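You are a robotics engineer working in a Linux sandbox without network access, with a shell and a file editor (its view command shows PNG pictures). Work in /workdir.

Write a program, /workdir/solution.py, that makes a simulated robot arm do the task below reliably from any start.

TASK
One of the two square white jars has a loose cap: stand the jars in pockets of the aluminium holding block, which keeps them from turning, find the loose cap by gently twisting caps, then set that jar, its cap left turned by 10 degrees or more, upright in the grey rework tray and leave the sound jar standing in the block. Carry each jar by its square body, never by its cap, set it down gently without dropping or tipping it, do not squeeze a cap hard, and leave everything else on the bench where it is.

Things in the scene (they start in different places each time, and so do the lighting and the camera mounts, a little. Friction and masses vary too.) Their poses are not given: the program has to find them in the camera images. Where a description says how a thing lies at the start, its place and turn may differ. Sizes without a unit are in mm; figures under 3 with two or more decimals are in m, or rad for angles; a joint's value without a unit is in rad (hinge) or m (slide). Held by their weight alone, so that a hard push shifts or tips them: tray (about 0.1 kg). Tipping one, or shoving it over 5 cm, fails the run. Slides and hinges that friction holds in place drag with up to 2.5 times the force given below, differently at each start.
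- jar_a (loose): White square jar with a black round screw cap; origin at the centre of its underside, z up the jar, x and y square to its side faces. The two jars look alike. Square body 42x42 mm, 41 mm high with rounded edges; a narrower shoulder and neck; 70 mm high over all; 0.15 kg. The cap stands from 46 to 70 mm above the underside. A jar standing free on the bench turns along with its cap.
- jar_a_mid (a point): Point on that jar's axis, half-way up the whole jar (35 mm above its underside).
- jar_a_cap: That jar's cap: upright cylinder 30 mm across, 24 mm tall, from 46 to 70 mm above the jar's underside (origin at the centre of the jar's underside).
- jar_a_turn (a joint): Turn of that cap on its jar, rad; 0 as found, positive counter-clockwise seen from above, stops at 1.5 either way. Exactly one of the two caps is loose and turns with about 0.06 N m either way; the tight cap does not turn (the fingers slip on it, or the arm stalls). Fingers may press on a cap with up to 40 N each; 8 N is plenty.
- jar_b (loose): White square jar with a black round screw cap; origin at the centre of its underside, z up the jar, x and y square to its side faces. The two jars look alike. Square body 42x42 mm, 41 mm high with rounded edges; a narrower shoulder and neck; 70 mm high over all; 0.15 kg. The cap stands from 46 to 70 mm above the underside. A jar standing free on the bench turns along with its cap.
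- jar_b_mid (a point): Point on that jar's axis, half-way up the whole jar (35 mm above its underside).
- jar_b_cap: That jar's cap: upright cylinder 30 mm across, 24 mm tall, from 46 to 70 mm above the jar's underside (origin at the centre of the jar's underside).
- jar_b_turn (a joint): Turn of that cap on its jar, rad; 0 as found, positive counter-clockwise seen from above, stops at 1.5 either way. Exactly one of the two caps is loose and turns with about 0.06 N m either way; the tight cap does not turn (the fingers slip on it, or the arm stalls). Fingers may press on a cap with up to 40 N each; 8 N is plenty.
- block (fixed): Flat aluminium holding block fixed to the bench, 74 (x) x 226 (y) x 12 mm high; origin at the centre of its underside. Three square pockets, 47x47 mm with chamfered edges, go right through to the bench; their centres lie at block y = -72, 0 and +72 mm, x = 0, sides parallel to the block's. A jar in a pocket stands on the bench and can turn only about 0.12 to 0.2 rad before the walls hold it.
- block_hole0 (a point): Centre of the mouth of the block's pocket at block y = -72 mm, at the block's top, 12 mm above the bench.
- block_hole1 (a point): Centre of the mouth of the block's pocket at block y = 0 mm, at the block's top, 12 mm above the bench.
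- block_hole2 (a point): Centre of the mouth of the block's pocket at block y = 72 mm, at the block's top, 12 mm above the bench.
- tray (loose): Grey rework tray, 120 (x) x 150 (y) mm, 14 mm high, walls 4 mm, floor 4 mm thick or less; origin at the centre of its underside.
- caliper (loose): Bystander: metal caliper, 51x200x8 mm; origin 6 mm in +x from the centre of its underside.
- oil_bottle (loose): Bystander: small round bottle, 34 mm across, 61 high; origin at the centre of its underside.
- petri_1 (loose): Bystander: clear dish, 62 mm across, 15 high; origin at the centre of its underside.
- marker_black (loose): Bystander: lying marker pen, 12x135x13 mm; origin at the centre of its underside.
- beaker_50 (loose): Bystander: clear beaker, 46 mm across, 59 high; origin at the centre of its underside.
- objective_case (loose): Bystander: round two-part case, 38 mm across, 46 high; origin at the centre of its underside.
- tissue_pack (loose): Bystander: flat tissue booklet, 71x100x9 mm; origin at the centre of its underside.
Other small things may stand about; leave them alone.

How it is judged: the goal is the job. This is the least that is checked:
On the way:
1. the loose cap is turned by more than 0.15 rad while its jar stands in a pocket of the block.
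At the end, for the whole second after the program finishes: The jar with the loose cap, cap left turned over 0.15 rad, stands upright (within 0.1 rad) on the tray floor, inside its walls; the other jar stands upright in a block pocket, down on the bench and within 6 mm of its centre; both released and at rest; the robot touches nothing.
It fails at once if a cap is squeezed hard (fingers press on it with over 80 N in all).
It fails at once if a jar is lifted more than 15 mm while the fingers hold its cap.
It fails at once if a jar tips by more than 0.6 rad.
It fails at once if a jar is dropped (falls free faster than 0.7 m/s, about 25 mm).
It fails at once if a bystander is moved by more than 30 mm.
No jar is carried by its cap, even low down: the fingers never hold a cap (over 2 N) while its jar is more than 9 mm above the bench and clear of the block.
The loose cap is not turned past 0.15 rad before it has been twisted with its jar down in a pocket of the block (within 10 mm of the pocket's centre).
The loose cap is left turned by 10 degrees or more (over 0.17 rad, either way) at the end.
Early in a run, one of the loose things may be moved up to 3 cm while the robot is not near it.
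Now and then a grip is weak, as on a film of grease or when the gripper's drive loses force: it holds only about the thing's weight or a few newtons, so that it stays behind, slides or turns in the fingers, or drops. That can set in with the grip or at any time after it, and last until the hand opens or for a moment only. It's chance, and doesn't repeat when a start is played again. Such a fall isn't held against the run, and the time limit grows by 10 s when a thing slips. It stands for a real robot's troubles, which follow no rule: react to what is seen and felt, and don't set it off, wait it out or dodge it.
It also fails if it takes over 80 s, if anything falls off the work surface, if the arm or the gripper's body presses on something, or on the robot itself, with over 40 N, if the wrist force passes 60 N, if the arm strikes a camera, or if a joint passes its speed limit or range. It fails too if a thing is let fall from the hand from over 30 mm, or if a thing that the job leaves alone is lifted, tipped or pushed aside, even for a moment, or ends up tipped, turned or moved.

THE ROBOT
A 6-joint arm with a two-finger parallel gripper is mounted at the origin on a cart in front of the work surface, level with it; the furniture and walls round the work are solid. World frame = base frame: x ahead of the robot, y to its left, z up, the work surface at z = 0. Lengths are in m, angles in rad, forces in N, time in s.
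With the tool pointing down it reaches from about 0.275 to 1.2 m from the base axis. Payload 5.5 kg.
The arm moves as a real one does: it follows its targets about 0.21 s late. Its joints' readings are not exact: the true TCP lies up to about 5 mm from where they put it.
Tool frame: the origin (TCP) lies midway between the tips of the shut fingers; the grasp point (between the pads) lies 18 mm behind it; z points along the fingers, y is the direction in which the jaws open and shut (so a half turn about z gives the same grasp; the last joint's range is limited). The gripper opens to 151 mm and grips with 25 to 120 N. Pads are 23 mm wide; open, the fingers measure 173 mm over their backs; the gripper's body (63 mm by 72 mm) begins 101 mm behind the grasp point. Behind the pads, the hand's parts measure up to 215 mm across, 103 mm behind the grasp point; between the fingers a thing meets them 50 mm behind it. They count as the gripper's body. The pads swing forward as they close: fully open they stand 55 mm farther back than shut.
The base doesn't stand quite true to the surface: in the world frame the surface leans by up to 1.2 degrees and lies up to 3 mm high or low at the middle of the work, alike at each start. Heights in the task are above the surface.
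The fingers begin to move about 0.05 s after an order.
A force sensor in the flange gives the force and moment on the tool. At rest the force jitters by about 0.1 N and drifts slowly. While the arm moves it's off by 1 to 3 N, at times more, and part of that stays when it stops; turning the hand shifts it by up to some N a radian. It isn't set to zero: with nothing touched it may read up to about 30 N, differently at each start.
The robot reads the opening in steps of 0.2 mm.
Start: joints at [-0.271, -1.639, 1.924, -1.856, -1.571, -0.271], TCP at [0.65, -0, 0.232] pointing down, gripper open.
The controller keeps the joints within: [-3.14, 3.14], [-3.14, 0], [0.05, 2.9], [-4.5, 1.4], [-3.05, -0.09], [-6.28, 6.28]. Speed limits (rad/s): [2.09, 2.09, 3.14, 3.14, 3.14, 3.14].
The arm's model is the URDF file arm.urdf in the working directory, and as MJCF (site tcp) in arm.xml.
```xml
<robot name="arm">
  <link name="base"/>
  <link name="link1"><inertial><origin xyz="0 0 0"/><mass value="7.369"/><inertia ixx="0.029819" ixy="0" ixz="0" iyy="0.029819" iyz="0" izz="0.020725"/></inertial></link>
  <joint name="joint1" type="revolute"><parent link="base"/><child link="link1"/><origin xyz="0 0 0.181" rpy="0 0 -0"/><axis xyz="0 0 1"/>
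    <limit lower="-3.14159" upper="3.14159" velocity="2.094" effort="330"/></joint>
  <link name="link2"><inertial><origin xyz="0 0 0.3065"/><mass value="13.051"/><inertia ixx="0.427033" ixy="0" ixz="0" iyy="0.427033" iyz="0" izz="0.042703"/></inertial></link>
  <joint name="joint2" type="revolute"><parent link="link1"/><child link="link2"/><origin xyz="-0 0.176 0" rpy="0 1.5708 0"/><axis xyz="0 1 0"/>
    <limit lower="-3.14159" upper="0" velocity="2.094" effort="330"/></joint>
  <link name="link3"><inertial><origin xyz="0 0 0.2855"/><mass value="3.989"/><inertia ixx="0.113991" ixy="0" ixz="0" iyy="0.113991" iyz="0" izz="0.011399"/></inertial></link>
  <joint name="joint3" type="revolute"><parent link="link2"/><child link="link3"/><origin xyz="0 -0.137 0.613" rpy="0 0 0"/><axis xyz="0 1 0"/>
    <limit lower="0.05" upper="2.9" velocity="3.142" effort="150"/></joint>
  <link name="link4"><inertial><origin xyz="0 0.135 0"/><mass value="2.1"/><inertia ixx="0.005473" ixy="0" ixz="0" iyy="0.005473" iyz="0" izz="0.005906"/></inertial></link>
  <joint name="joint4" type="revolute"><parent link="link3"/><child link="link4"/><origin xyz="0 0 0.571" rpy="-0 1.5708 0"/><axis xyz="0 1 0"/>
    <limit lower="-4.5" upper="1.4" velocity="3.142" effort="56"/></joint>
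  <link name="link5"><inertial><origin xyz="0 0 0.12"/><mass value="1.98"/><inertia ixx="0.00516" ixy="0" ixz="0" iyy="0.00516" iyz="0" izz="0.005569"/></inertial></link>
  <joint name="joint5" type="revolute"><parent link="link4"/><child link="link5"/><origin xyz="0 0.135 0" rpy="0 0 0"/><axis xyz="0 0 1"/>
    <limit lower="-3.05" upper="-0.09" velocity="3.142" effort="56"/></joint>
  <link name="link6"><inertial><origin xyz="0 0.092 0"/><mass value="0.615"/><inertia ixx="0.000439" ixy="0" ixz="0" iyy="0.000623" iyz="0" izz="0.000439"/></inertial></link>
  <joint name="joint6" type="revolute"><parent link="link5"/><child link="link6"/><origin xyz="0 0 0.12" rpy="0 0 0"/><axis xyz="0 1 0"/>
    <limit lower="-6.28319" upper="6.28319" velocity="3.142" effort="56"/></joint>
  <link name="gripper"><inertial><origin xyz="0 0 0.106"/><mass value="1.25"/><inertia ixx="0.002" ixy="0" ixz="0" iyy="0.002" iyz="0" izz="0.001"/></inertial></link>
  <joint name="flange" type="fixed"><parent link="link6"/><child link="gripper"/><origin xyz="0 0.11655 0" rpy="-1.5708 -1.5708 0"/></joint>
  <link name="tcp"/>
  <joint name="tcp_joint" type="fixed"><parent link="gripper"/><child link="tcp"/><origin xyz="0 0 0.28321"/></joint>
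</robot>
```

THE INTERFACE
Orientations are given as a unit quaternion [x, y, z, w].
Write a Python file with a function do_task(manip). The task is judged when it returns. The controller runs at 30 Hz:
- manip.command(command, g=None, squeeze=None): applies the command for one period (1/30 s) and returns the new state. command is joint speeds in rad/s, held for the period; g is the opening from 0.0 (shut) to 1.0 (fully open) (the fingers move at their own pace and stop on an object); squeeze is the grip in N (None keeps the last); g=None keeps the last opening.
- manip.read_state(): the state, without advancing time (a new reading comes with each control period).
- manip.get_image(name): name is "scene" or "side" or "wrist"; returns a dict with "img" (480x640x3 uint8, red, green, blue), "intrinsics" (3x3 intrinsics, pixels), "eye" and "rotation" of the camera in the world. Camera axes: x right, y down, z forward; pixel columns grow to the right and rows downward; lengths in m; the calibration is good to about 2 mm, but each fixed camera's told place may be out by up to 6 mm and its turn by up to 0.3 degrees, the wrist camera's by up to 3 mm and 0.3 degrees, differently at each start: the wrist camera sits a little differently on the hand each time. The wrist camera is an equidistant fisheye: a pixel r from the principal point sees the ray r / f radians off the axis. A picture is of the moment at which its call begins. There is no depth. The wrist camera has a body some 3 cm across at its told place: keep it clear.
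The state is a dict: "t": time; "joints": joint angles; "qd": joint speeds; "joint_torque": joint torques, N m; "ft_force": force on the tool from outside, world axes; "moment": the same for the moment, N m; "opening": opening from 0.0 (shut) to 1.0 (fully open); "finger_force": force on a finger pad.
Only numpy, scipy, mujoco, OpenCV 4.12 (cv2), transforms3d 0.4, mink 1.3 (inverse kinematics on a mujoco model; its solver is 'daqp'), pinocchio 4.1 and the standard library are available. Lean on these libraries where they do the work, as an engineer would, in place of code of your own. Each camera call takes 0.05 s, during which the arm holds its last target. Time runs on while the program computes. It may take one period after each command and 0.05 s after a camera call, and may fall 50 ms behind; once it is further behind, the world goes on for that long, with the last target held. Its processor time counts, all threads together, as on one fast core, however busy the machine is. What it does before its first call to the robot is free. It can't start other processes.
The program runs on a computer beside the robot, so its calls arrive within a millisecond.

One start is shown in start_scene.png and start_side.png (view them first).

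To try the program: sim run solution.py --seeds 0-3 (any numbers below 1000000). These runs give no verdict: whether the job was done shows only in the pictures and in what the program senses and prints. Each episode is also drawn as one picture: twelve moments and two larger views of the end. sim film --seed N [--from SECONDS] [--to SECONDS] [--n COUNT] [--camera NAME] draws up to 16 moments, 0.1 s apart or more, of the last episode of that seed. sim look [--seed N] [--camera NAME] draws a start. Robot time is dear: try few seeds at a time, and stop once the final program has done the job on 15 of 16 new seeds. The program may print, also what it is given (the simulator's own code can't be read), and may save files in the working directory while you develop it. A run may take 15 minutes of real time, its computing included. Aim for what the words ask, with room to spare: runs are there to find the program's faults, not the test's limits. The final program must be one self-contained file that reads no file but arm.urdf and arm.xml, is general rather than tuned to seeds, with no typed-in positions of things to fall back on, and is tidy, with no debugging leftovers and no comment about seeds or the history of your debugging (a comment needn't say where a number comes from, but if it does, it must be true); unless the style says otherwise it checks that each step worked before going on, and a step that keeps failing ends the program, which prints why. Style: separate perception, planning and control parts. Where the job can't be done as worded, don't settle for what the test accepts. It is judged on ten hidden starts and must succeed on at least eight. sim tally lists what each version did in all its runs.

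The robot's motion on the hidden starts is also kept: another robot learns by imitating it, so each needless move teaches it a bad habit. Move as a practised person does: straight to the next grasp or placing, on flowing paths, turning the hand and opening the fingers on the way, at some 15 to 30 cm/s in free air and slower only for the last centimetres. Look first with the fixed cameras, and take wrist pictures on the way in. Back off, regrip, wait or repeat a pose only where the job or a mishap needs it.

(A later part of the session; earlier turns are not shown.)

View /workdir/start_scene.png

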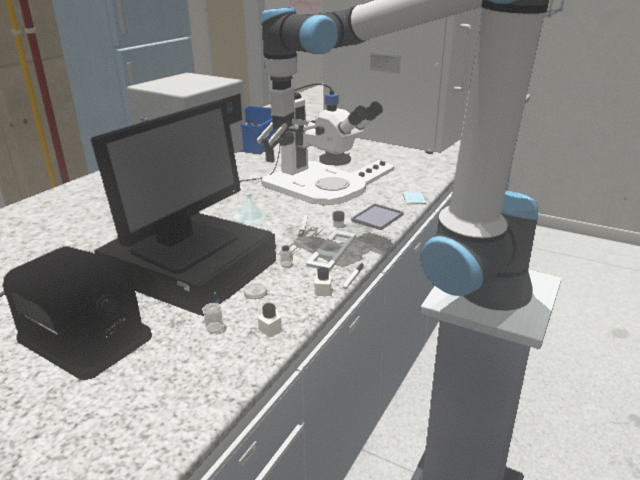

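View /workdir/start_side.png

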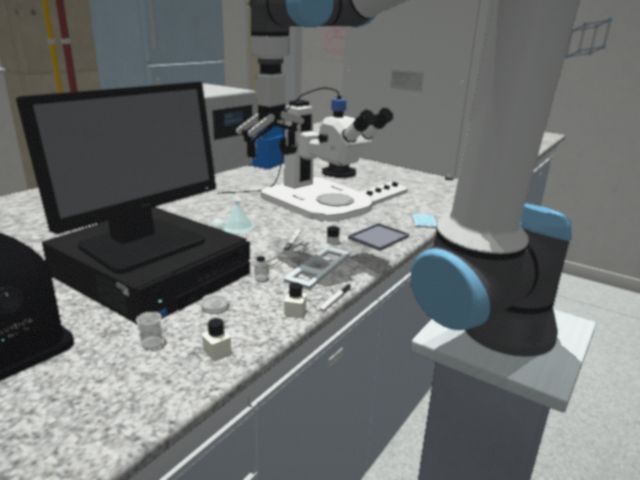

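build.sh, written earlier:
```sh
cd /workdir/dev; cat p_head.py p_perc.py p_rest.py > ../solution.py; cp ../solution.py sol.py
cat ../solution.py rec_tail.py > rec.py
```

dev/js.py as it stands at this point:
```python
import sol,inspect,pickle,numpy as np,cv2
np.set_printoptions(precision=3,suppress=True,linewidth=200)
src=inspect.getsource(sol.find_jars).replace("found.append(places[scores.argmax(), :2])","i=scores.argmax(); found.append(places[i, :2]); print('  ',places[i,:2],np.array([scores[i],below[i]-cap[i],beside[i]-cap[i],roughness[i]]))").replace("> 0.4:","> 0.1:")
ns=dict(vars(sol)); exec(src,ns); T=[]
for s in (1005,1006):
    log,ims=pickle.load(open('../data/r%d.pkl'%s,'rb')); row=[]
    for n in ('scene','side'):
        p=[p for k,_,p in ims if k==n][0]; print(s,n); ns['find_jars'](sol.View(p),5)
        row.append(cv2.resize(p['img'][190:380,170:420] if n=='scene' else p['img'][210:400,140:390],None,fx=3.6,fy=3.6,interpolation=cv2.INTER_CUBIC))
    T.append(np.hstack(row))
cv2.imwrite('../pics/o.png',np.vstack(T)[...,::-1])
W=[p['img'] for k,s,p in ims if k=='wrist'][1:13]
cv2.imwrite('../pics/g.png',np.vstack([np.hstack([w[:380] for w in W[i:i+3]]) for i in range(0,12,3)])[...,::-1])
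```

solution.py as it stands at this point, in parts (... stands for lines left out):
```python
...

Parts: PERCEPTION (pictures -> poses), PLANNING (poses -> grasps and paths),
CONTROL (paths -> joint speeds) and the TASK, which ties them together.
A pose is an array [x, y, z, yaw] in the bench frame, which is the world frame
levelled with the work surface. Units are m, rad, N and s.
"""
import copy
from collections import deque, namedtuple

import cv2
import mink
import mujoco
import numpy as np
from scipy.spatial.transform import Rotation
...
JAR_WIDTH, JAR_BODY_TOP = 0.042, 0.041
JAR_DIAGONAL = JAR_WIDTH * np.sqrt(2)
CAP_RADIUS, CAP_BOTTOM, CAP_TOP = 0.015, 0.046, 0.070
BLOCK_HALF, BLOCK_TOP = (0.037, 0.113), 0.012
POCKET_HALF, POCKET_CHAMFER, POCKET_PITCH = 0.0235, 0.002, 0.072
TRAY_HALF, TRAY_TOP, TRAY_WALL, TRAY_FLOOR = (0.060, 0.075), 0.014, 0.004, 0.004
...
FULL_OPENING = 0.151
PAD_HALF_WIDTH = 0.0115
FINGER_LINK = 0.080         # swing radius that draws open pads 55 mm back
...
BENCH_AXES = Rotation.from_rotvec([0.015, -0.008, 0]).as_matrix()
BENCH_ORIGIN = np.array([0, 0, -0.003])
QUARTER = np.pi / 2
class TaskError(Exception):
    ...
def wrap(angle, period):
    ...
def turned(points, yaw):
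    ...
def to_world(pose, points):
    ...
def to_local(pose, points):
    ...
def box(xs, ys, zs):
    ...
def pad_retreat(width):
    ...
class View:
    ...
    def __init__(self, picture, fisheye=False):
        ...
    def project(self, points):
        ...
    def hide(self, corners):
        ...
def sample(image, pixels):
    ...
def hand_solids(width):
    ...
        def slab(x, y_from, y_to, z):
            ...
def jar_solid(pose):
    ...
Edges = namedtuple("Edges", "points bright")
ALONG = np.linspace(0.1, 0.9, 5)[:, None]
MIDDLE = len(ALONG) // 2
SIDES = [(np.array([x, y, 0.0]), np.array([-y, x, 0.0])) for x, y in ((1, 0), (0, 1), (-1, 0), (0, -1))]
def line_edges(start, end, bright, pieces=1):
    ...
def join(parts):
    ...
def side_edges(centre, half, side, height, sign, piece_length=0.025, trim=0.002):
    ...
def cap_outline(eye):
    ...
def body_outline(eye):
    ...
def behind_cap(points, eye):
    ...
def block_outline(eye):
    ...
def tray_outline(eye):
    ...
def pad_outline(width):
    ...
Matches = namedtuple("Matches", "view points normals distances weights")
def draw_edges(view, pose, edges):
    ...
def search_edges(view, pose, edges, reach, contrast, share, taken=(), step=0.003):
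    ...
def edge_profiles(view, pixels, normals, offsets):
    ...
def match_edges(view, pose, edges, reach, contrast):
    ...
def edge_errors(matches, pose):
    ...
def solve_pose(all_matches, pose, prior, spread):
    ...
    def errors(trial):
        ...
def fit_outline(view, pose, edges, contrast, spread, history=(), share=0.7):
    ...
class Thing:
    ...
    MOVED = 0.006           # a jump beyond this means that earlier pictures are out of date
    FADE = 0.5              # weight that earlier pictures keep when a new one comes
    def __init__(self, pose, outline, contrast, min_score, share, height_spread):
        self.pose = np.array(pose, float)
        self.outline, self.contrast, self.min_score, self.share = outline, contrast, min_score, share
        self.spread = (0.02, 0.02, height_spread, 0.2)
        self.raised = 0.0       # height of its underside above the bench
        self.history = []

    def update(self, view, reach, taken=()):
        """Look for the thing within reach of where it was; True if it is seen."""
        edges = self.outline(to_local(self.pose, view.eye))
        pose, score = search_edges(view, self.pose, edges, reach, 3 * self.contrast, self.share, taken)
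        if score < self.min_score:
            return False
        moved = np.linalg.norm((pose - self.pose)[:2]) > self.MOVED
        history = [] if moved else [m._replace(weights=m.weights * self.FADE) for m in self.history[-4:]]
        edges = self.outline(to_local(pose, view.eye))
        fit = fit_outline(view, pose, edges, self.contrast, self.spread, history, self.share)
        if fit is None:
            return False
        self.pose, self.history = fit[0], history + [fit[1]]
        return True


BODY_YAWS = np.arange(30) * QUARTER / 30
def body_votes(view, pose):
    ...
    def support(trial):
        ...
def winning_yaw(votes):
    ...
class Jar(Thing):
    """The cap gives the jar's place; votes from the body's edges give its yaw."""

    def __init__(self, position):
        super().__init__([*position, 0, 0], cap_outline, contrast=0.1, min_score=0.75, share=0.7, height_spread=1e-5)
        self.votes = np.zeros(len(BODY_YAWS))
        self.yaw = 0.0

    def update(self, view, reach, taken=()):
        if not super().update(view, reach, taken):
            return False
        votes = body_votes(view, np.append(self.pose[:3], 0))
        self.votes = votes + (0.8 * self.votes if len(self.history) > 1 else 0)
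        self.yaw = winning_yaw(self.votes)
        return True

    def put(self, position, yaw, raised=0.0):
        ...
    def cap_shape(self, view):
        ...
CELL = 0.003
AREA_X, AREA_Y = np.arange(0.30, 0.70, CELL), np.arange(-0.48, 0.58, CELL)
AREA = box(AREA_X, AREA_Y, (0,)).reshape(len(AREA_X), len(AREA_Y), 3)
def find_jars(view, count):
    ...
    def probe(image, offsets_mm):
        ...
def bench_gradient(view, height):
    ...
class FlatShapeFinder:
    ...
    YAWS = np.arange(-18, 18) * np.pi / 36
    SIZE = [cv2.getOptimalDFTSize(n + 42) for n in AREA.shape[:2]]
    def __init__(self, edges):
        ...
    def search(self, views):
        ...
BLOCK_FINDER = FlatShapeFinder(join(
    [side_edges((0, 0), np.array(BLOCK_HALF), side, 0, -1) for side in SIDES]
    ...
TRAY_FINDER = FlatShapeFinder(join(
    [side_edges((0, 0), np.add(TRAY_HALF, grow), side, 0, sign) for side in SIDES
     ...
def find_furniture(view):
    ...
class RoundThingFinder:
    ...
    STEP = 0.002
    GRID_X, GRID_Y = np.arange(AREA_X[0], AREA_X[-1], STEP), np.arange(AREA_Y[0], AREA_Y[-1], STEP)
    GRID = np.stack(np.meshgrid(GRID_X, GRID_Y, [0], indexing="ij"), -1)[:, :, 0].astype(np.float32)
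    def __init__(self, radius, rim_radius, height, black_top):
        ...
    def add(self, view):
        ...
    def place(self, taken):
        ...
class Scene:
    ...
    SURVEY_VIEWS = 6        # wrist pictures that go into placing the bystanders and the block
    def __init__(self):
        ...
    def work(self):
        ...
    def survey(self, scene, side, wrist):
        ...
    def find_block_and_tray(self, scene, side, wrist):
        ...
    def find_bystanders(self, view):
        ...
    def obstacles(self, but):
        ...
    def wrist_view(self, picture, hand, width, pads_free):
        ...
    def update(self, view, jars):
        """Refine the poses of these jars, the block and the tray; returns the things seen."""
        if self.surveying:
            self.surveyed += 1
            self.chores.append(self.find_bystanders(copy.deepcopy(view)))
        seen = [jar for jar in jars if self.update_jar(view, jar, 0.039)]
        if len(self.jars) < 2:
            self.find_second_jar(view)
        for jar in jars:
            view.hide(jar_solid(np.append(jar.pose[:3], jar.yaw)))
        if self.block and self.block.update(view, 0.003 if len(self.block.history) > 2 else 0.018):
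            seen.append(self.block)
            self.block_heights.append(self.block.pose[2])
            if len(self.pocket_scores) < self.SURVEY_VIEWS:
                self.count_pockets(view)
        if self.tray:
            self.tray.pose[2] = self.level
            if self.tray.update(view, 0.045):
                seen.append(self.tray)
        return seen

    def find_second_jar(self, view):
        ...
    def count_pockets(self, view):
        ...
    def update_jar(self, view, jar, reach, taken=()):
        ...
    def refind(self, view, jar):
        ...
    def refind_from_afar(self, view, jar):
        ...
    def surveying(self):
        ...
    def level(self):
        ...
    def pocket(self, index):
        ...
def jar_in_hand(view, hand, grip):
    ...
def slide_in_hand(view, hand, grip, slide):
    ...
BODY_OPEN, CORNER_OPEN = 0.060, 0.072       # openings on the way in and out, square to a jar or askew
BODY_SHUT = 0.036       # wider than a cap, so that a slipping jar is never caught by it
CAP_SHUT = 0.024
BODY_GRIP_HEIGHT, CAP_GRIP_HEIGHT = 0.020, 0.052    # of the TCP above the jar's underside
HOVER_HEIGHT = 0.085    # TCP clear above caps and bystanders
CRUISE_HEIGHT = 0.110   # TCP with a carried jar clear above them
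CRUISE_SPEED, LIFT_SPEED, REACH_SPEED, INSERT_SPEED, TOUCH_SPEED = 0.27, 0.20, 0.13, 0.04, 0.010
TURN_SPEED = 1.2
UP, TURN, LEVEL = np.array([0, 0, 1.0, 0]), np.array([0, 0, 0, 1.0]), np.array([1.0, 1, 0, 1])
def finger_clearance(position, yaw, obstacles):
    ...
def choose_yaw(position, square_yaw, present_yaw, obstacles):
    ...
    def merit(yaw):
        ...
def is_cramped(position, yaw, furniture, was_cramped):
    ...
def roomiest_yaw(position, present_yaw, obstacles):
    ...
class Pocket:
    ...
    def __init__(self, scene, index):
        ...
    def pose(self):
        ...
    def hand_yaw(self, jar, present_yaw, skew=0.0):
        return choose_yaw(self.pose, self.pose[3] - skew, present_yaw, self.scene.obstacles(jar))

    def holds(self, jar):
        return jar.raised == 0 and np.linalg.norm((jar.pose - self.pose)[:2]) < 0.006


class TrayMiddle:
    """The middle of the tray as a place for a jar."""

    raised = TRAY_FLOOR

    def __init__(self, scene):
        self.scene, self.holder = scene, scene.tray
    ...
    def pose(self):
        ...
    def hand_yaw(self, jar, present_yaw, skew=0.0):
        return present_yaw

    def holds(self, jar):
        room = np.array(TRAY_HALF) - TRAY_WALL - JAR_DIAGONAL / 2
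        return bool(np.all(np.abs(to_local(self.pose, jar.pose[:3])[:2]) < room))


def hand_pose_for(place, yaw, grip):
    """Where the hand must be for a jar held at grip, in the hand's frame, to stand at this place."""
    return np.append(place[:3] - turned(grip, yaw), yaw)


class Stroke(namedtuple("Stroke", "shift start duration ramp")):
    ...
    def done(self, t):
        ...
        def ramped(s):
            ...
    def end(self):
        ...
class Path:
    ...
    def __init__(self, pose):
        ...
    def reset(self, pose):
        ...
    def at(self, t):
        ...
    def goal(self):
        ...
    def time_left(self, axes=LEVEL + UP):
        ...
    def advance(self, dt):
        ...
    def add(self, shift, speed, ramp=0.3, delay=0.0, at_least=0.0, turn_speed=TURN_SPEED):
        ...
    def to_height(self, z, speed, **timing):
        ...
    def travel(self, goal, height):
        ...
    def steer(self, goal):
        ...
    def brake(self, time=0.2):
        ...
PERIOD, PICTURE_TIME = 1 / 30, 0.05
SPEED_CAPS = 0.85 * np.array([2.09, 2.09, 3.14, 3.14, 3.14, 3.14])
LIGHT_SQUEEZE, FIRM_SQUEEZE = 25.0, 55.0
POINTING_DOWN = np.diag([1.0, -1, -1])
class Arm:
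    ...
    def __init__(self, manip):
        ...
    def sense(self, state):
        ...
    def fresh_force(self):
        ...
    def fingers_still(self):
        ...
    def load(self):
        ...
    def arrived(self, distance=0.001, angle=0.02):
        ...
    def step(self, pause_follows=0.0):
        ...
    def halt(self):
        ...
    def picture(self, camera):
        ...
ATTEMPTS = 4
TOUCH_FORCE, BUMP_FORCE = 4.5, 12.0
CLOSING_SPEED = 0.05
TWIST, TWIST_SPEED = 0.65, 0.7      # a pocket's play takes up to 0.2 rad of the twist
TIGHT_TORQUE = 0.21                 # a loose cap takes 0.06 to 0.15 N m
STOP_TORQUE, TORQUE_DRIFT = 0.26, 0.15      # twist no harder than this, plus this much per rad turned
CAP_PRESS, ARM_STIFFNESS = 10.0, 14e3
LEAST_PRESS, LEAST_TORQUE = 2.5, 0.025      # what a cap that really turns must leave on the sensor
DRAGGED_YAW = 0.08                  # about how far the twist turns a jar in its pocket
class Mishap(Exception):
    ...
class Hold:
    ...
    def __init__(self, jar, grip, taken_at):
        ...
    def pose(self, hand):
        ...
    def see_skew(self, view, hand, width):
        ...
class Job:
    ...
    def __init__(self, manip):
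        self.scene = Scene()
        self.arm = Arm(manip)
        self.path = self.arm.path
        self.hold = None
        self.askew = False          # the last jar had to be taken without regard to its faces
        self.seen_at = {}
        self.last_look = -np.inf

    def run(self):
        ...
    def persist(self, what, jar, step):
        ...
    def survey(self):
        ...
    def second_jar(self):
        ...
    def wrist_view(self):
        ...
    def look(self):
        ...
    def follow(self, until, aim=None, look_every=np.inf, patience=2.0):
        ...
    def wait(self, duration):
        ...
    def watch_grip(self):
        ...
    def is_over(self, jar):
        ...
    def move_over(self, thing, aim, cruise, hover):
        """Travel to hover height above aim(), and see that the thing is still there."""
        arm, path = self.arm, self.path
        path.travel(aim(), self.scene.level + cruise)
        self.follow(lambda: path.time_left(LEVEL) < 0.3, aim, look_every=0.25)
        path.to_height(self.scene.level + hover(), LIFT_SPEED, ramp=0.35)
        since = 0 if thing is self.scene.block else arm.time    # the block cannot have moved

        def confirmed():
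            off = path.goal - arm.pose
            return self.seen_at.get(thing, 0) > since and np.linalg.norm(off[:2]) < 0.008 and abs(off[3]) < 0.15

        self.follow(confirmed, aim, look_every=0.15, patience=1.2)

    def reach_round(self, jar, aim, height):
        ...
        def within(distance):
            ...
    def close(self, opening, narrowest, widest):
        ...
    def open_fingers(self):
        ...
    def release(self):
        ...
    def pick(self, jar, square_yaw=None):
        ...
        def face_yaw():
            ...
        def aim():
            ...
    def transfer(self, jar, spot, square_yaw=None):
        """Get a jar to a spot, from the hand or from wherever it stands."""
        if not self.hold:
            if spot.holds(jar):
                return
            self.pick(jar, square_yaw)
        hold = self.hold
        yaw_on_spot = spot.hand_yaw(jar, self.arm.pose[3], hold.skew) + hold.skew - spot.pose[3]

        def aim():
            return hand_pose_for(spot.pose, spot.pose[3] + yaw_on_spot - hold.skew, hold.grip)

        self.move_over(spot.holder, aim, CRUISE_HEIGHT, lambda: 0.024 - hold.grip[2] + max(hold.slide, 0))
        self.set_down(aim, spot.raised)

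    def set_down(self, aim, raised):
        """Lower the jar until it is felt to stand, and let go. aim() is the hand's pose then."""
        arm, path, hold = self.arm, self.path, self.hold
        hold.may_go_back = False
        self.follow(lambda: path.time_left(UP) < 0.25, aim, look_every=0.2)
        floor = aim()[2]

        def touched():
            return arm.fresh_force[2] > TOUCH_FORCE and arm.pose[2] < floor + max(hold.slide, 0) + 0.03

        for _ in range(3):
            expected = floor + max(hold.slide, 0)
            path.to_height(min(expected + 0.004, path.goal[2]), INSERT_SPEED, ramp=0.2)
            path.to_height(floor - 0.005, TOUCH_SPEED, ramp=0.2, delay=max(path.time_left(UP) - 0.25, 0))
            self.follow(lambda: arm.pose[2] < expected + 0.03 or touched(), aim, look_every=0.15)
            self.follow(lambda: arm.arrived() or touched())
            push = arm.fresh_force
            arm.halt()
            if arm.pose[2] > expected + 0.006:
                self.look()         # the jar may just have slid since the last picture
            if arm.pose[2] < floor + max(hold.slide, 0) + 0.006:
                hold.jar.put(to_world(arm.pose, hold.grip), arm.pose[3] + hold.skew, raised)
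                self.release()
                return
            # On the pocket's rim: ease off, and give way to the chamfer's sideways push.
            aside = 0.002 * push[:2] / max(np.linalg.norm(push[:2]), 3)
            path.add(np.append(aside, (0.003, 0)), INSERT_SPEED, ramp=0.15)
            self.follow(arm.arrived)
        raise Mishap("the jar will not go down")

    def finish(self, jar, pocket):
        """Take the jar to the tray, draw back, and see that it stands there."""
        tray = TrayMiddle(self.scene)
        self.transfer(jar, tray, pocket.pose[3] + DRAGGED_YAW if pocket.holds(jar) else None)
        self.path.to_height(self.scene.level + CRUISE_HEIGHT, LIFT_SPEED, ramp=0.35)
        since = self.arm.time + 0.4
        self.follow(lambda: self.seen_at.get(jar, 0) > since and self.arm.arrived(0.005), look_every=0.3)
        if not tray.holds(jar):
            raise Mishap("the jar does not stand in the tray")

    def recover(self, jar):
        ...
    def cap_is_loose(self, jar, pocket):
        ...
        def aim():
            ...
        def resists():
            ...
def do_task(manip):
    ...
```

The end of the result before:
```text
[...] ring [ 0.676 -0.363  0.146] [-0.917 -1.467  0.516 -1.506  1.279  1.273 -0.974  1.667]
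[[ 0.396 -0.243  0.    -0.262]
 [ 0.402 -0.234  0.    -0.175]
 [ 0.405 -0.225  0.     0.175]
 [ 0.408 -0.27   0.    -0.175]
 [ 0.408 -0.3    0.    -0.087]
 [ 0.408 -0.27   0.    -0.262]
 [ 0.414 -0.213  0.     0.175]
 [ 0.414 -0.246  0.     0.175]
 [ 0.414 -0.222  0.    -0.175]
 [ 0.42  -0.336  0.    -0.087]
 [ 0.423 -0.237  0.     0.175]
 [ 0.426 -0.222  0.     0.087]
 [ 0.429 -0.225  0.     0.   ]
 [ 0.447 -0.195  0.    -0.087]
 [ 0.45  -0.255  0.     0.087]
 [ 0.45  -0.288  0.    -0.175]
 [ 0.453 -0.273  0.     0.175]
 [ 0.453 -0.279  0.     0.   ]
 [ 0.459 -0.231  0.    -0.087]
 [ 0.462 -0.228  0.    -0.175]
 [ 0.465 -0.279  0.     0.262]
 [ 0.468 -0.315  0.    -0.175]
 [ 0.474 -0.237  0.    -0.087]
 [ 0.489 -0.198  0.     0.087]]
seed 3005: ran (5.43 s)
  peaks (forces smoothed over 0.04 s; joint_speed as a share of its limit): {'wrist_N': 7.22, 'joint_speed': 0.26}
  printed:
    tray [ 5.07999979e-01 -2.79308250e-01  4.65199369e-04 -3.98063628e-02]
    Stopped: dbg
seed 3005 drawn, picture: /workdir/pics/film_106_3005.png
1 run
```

```bash
cd /workdir; python - <<'E'
def sub(s,a,b):
    assert s.count(a)==1,(s.count(a),a); return s.replace(a,b)
p=open('dev/p_perc.py').read()
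p=sub(p,'''    def update(self, view, reach, taken=()):
        """Look for the thing within reach of where it was; True if it is seen."""
''','''    def update(self, view, reach, taken=(), share=None):
        """Look for the thing within reach of where it was; True if about this share of it is seen."""
        share = share or self.share
''')
p=sub(p,"3 * self.contrast, self.share, taken)","3 * self.contrast, share, taken)")
p=sub(p,"self.spread, history, self.share)","self.spread, history, share)")
p=sub(p,'''            if self.tray.update(view, 0.045):
''','''            if self.tray.update(view, 0.045) or (self.tray.history and self.tray.update(view, 0.003, share=0.25)):
''')
open('dev/p_perc.py','w').write(p)
r=open('dev/p_rest.py').read()
a=r.index("class TrayMiddle"); b=r.index("def hand_pose_for")
r=r[:a]+'''class TraySpot:
    """A place for a jar in the tray.

    The microscope's eyepieces can overhang the rear of the tray at the height of the
    wrist and its camera. So the jar goes towards the corner nearest the robot, and the
    camera is turned aside, towards the middle of the bench.
    """

    raised = TRAY_FLOOR
    ROOM = np.array(TRAY_HALF) - TRAY_WALL - JAR_DIAGONAL / 2
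    WALL_GAP, CAMERA_ASIDE = 0.007, 0.9

    def __init__(self, scene):
        self.holder = scene.tray
        self.offset = np.sign(to_local(self.holder.pose, np.zeros(3))[:2]) * (self.ROOM - self.WALL_GAP)

    @property
    def pose(self):
        return np.append(to_world(self.holder.pose, (*self.offset, TRAY_FLOOR)), self.holder.pose[3])

    def hand_yaw(self, jar, present_yaw, skew=0.0):
        side = -np.sign(self.pose[1])
        return side * max(side * present_yaw, self.CAMERA_ASIDE)

    def holds(self, jar):
        return bool(np.all(np.abs(to_local(self.holder.pose, jar.pose[:3])[:2]) < self.ROOM))


'''+r[b:]
r=sub(r,"TrayMiddle(","TraySpot(")
r=sub(r,'''        since = 0 if thing is self.scene.block else arm.time    # the block cannot have moved
''','''        since = arm.time - (0 if isinstance(thing, Jar) else 8)     # the hand can hide the block or the tray
''')
r=sub(r,"self.seen_at.get(thing, 0) > since and np","self.seen_at[thing] > since and np")
r=sub(r,"self.seen_at.get(jar, 0) > since","self.seen_at[jar] > since")
r=sub(r,"self.seen_at = {}","self.seen_at = defaultdict(lambda: -np.inf)")
open('dev/p_rest.py','w').write(r)
h=open('dev/p_head.py').read()
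h=sub(h,"import deque,","import defaultdict, deque,")
open('dev/p_head.py','w').write(h)
E
sh dev/build.sh; awk 'length>120' solution.py
cat > dev/t.py <<'E'

np.set_printoptions(precision=4,suppress=True,linewidth=200)
_lk=Job.look
def lk(self):
    _lk(self); s=self.scene
    if self.arm.time>13:
        h=self.arm.pose; cam=to_world(h,(.087,.012,.223)); E=np.array([(.551,-.303,.345),(.529,-.373,.345),(.6,-.325,.29)])
        print('%.1f hand %s tray %s %s  wrist-eye %.0f cam-eye %.0f'%(self.arm.time,h.round(3),s.tray.pose,'seen' if self.seen_at[s.tray]==self.arm.time else '    ',1000*np.linalg.norm((E-h[:3])[:,:2],axis=1).min(),1000*np.linalg.norm(E-cam,axis=1).min()))
Job.look=lk
_f=Job.finish
def f(self,jar,p):
    _f(self,jar,p); print('jar in tray',to_local(self.scene.tray.pose,jar.pose[:3]))
Job.finish=f
E
cat solution.py dev/t.py > dev/dbg.py; sim run dev/dbg.py --seeds 3005
```

```text
seed 3005: ran (27.92 s)
  peaks (forces smoothed over 0.04 s; joint_speed as a share of its limit): {'wrist_N': 15.82, 'joint_speed': 0.5}
  printed:
    11.4 s, standing the second jar in the block: the grip is too weak
    11.6 s, standing the second jar in the block: the jar slipped out of the fingers
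    13.5 hand [ 0.45   0.288  0.027 -0.093] tray [ 0.5154 -0.2825  0.0011 -0.0411]       wrist-eye 599 cam-eye 602
    13.5 s, standing the second jar in the block: the grip is too weak
    14.2 hand [ 0.451  0.288  0.072 -0.093] tray [ 0.5154 -0.2825  0.0011 -0.0411]       wrist-eye 600 cam-eye 597
    14.5 hand [ 0.451  0.288  0.041 -0.093] tray [ 0.5154 -0.2825  0.0012 -0.0411]       wrist-eye 600 cam-eye 601
    15.5 hand [ 0.45   0.288  0.027 -0.093] tray [ 0.5154 -0.2825  0.0012 -0.0411]       wrist-eye 599 cam-eye 602
    15.9 hand [ 0.452  0.284  0.08  -0.091] tray [ 0.5154 -0.2825  0.0012 -0.0411]       wrist-eye 595 cam-eye 593
    16.2 hand [ 0.46   0.228  0.109 -0.077] tray [ 0.5154 -0.2825  0.0013 -0.0411]       wrist-eye 539 cam-eye 537
    16.6 hand [ 0.472  0.138  0.111 -0.053] tray [ 0.5155 -0.283   0.0013 -0.0415] seen  wrist-eye 447 cam-eye 448
    16.9 hand [ 0.486  0.044  0.111 -0.028] tray [ 0.5161 -0.2838  0.0013 -0.0421] seen  wrist-eye 353 cam-eye 357
    17.2 hand [ 0.495 -0.022  0.111 -0.011] tray [ 0.5166 -0.2838  0.0013 -0.0414] seen  wrist-eye 286 cam-eye 293
    17.4 hand [ 0.502 -0.069  0.108  0.   ] tray [ 0.5168 -0.2832  0.0013 -0.043 ] seen  wrist-eye 239 cam-eye 249
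    17.7 hand [ 0.504 -0.083  0.08   0.002] tray [ 0.517  -0.2825  0.0013 -0.0428] seen  wrist-eye 226 cam-eye 240
    17.9 hand [ 0.504 -0.084  0.05   0.003] tray [ 0.5171 -0.2823  0.0013 -0.0435] seen  wrist-eye 224 cam-eye 246
    19.0 hand [ 0.504 -0.084  0.02   0.003] tray [ 0.517  -0.2823  0.0013 -0.0432] seen  wrist-eye 224 cam-eye 256
    19.3 hand [ 0.504 -0.084  0.027  0.003] tray [ 0.5169 -0.2824  0.0013 -0.0429] seen  wrist-eye 224 cam-eye 253
    21.4 s, cap twisted by 0.60 rad: 0.073 N m, press 8.8 N
    21.8 hand [ 0.505 -0.084  0.053  0.584] tray [ 0.5095 -0.2782  0.0013 -0.0436] seen  wrist-eye 224 cam-eye 286
    22.1 hand [ 0.505 -0.084  0.047  0.313] tray [ 0.5093 -0.2779  0.0012 -0.0451] seen  wrist-eye 224 cam-eye 270
    23.2 hand [ 0.504 -0.084  0.027  0.082] tray [ 0.5168 -0.2826  0.0012 -0.0421] seen  wrist-eye 224 cam-eye 259
    23.6 hand [ 0.505 -0.088  0.08   0.102] tray [ 0.5168 -0.2828  0.0012 -0.042 ] seen  wrist-eye 219 cam-eye 242
    23.9 hand [ 0.504 -0.138  0.109  0.353] tray [ 0.5141 -0.2827  0.0012 -0.0482] seen  wrist-eye 172 cam-eye 209
    24.2 hand [ 0.501 -0.194  0.111  0.633] tray [ 0.5106 -0.283   0.0012 -0.0388] seen  wrist-eye 120 cam-eye 171
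    24.4 hand [ 0.498 -0.235  0.108  0.835] tray [ 0.5103 -0.2829  0.0012 -0.0397] seen  wrist-eye 87 cam-eye 142
    24.7 hand [ 0.494 -0.247  0.08   0.896] tray [ 0.51   -0.2825  0.0013 -0.0425] seen  wrist-eye 80 cam-eye 139
    25.8 hand [ 0.492 -0.248  0.025  0.903] tray [ 0.51   -0.2824  0.0012 -0.0428] seen  wrist-eye 81 cam-eye 164
    26.2 hand [ 0.492 -0.247  0.041  0.903] tray [ 0.5139 -0.2826  0.0012 -0.0422] seen  wrist-eye 81 cam-eye 155
    26.6 hand [ 0.493 -0.248  0.102  0.903] tray [ 0.5102 -0.2824  0.0012 -0.0426] seen  wrist-eye 80 cam-eye 133
    jar in tray [-0.0192  0.034   0.004 ]
    Done: the jar with the loose cap stands in the tray.
seed 3005 drawn, picture: /workdir/pics/film_107_3005.png
1 run
```

```bash
cd /workdir; cat > dev/tr.py <<'E'
import sys,pickle,numpy as np,cv2,os
os.chdir('/workdir'); sys.path.insert(0,'.')
from solution import *
np.set_printoptions(precision=1,suppress=True,linewidth=250)
def drain(g):
    try:
        while True: next(g)
    except StopIteration as e: return e.value
def hand_of(st,arm):
    arm.sense(st); return arm.pose.copy(),arm.width
class M:
    def __init__(s,st): s.st=st
    def read_state(s): return s.st
tiles=[]
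for seed in range(24):
    log,ims=pickle.load(open('data/r%d.pkl'%seed,'rb'))
    arm=Arm(M(log[0][0])); sc=Scene()
    g={n:p for n,_,p in ims if n!='wrist'}
    pose=drain(TRAY_FINDER.search([View(g['scene']),View(g['side'])]))[0]
    sc.tray=Thing(pose,tray_outline,0.08,0.55,0.55,1e-5)
    P=[];last=None
    for n,st,p in ims:
        if n!='wrist' or st is None: continue
        h,w=hand_of(st,arm); v=sc.wrist_view(p,h,w,False)
        if eval(sys.argv[1]) and st['t']>12:
            P.append(sc.tray.pose.copy())
            if h[1]>-.15 and abs(h[3])<.3 or last is None: last=(v,p['img'],sc.tray.pose.copy())
    P=np.array(P); d=(P[:,:2]-np.median(P[:,:2],0))*1000
    print(seed,len(P),'min',d.min(0),'max',d.max(0),'last',d[-1])
    v,img,po=last; c=v.project(po[:3]); s=2
    im=cv2.resize(img,None,fx=s,fy=s,interpolation=cv2.INTER_CUBIC)
    for q in v.project(to_world(po,tray_outline(to_local(po,v.eye)).points[:,2])): cv2.circle(im,(int(q[0]*s+.5),int(q[1]*s+.5)),1,(255,0,0),-1)
    x0=int(np.clip(c[0]*s-150,0,640*s-300));y0=int(np.clip(c[1]*s-150,0,480*s-300))
    t=im[y0:y0+300,x0:x0+300].copy(); cv2.putText(t,str(seed),(3,15),0,.5,(255,255,0)); tiles.append(t)
cv2.imwrite('pics/a.png',np.vstack([np.hstack(tiles[i:i+6]) for i in range(0,24,6)])[...,::-1])
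E
python dev/tr.py "sc.tray.update(v,.045) or (sc.tray.history and sc.tray.update(v,.003,share=.25))"
```

View /workdir/pics/a.png

View /workdir/pics/film_107_3005.png

```text
0 18 min [-0.1 -1.1] max [0.2 0.8] last [ 0.2 -1.1]
1 17 min [-0.5 -0.5] max [0.3 0.2] last [ 0.2 -0.5]
2 19 min [-1.9 -3.6] max [1.3 1.4] last [ 1.2 -3.6]
3 20 min [-1.  -1.1] max [1.5 2.5] last [-0.  -0.9]
4 17 min [-0.3 -2.8] max [3.5 0.8] last [-0.2 -2.6]
5 20 min [-2.7 -4. ] max [1.  1.7] last [-2.6 -3.9]
6 30 min [-6.7 -0.7] max [0.4 1.5] last [-2.1  1.2]
7 15 min [-0.2 -2.3] max [0.4 0.1] last [-0.1  0. ]
8 21 min [-0.9 -1.5] max [0.7 0.7] last [0.  0.7]
9 22 min [-2.7 -1.5] max [0.6 1.8] last [-2.4  1.8]
10 17 min [-0.9 -5.3] max [0.5 1.9] last [-0.3 -5.1]
11 22 min [-0.7 -5.2] max [1.8 3. ] last [ 0.3 -4.2]
12 19 min [-1.3 -0.8] max [2.2 1.3] last [-0.  -0.4]
13 18 min [-0.8 -0.9] max [0.6 0.6] last [ 0.2 -0.9]
14 14 min [-0.8 -3.4] max [0.4 0.8] last [-0.5 -3.4]
15 20 min [-1.5 -3.5] max [0.9 2.9] last [0.5 0.7]
16 19 min [-0.3 -1.6] max [0.9 0.4] last [0.8 0.4]
17 17 min [-0.3 -0.7] max [1.7 2.2] last [ 1.7 -0.6]
18 25 min [-1.1 -2.4] max [0.7 1.2] last [ 0.5 -0.2]
19 18 min [-1.8 -2.7] max [1.5 2.6] last [ 1.5 -0.3]
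20 23 min [-7.5 -4.3] max [3.4 7.9] last [2.6 0. ]
21 19 min [-2.8 -3.7] max [2.5 0.6] last [0.  0.4]
22 25 min [-0.7 -8.4] max [3.6 5. ] last [ 0.2 -4.7]
23 16 min [-1.3 -9.6] max [1.5 1.1] last [ 0.5 -4.6]
```

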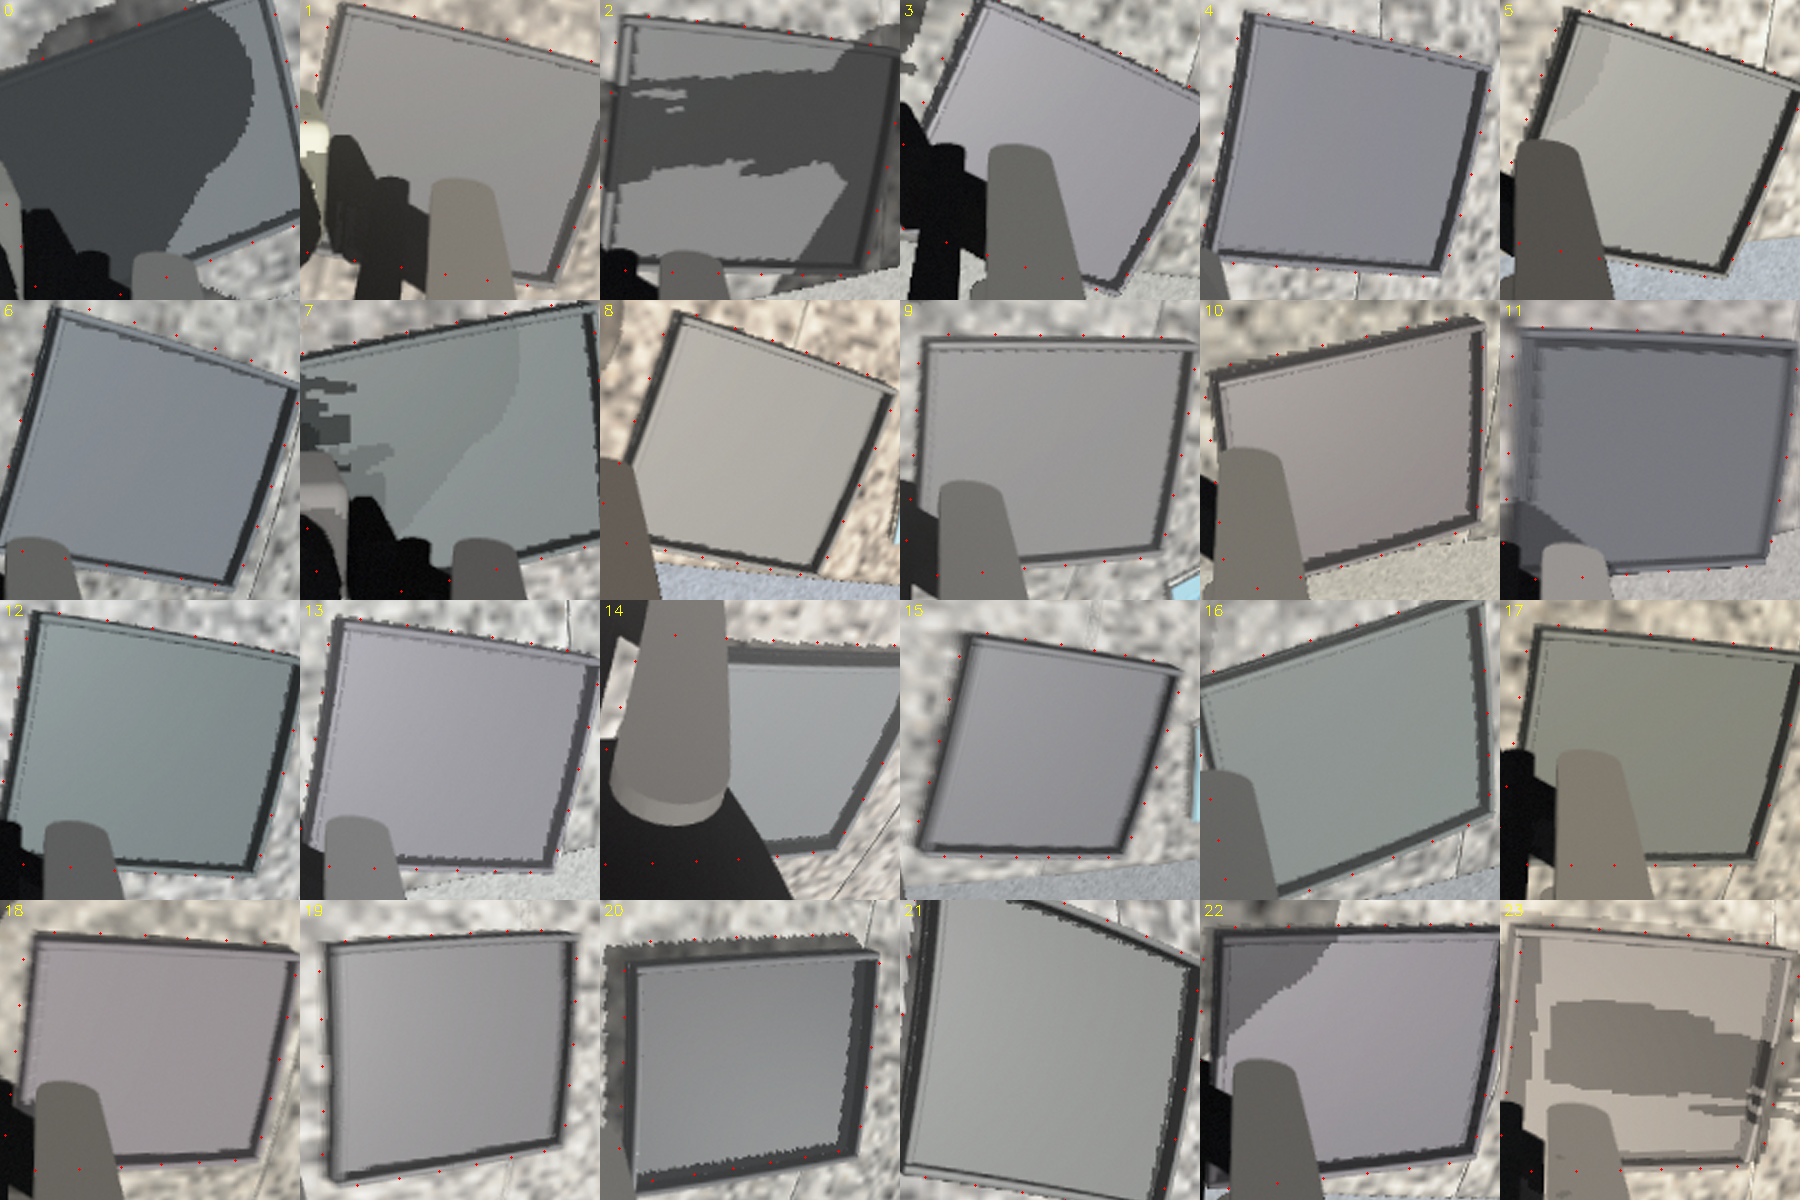

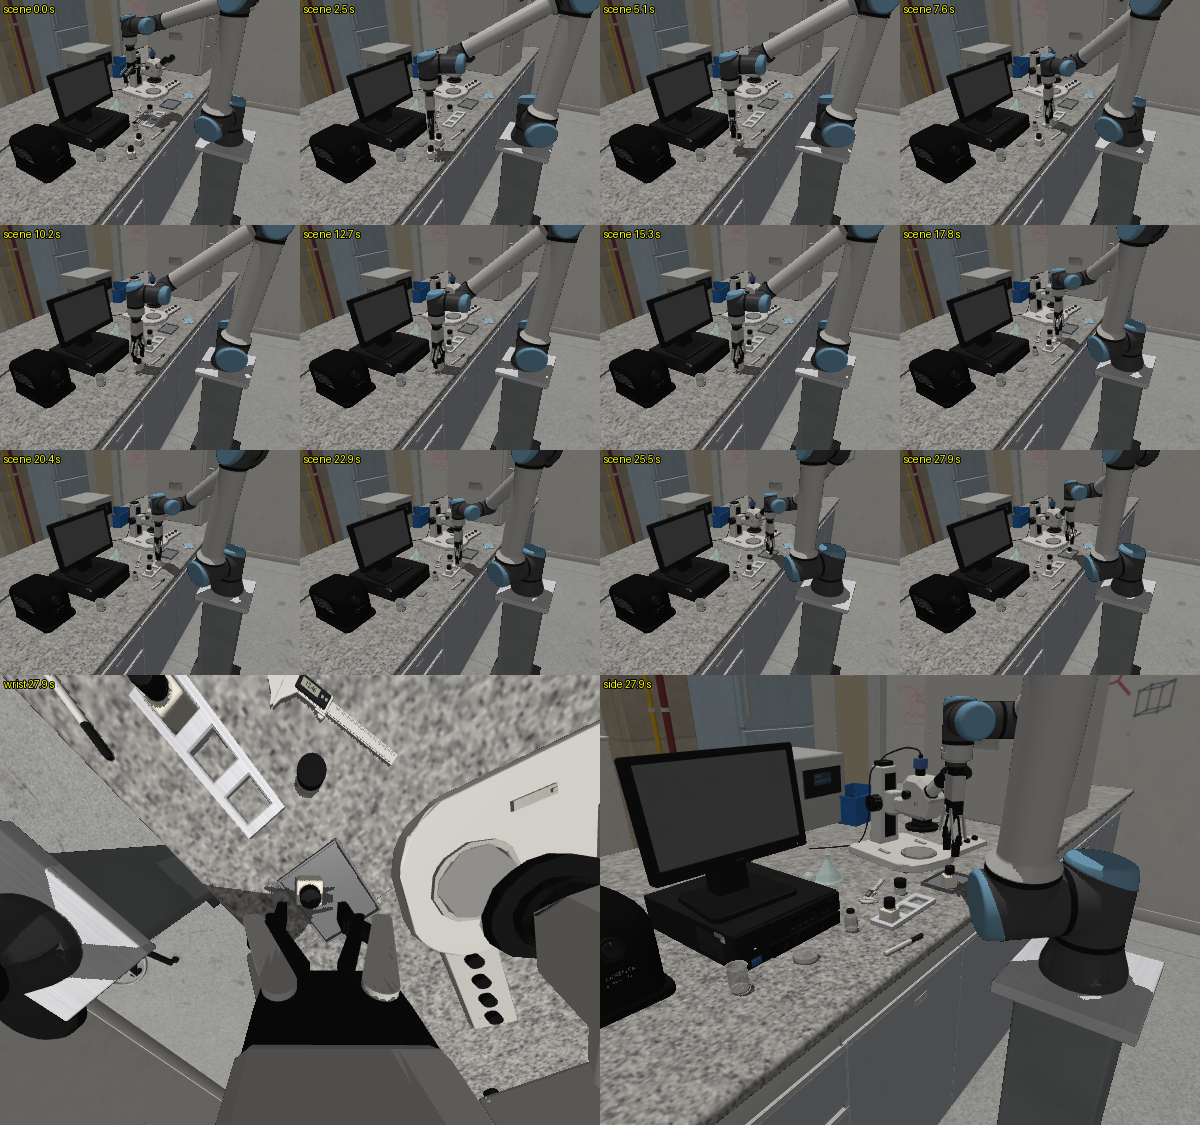

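```bash
cd /workdir; python - <<'E'
def sub(s,a,b):
    assert s.count(a)==1,(s.count(a),a); return s.replace(a,b)
r=open('dev/p_rest.py').read()
r=sub(r,'''    WALL_GAP, CAMERA_ASIDE = 0.007, 0.9
''','''    WALL_GAP = np.array([0.011, 0.014])     # the tray's shadow can shift its outline by nearly this much
    CAMERA_ASIDE = 0.9
''')
r=sub(r,'''    def holds(self, jar):
        return bool(np.all(''','''    def give_way(self, push):
        """The shift that takes a jar off the wall."""
        return 0.3 * (self.holder.pose - self.pose)[:2]

    def holds(self, jar):
        return bool(np.all(''')
r=sub(r,'''    def holds(self, jar):
        return jar.raised == 0''','''    def give_way(self, push):
        """The shift that takes a jar off the rim: along the chamfer's sideways push."""
        return 0.002 * push[:2] / max(np.linalg.norm(push[:2]), 3)

    def holds(self, jar):
        return jar.raised == 0''')
r=sub(r,"self.set_down(aim, spot.raised)","self.set_down(aim, spot.raised, spot.give_way)")
r=sub(r,"def set_down(self, aim, raised):","def set_down(self, aim, raised, give_way=lambda push: (0, 0)):")
r=sub(r,'''            # On the pocket's rim: ease off, and give way to the chamfer's sideways push.
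            aside = 0.002 * push[:2] / max(np.linalg.norm(push[:2]), 3)
            path.add(np.append(aside, (0.003, 0)), INSERT_SPEED, ramp=0.15)
''','''            # It stands too high, on a rim: ease off and move aside.
            path.add(UP * 0.003, INSERT_SPEED, ramp=0.12)
            path.add(np.append(give_way(push), (0, 0)), INSERT_SPEED, ramp=0.15, delay=0.1)
''')
open('dev/p_rest.py','w').write(r)
E
sh dev/build.sh; awk 'length>120' solution.py; md5sum solution.py
(cat solution.py; echo "TraySpot.WALL_GAP=np.array([0.011,-0.008])") > dev/dbg.py; sim run dev/dbg.py --seeds 3002; cat solution.py dev/t.py > dev/dbg.py;  sim run dev/dbg.py --seeds 3005 | tail -9
```

```text
a49ea24a4786fe1760187f024030e900  solution.py
seed 3002: ran (23.97 s)
  peaks (forces smoothed over 0.04 s; joint_speed as a share of its limit): {'wrist_N': 23.28, 'joint_speed': 0.54}
  printed:
    16.2 s, cap twisted by 0.60 rad: 0.105 N m, press 8.0 N
    Done: the jar with the loose cap stands in the tray.
seed 3002 drawn, picture: /workdir/pics/film_108_3002.png
1 run
    20.4 hand [ 0.5   -0.239  0.108  0.844] tray [ 0.5104 -0.2828  0.0011 -0.0401] seen  wrist-eye 81 cam-eye 137
    20.7 hand [ 0.5   -0.252  0.08   0.895] tray [ 0.5102 -0.2825  0.0011 -0.0426] seen  wrist-eye 73 cam-eye 134
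    21.8 hand [ 0.496 -0.255  0.025  0.927] tray [ 0.5101 -0.2823  0.0011 -0.0425] seen  wrist-eye 73 cam-eye 159
    22.2 hand [ 0.496 -0.255  0.046  0.927] tray [ 0.5138 -0.2826  0.0011 -0.0446] seen  wrist-eye 73 cam-eye 147
    22.6 hand [ 0.497 -0.255  0.102  0.927] tray [ 0.5139 -0.2826  0.0011 -0.0434] seen  wrist-eye 72 cam-eye 127
    jar in tray [-0.0185  0.0269  0.004 ]
    Done: the jar with the loose cap stands in the tray.
seed 3005 drawn, picture: /workdir/pics/film_109_3005.png
1 run
```

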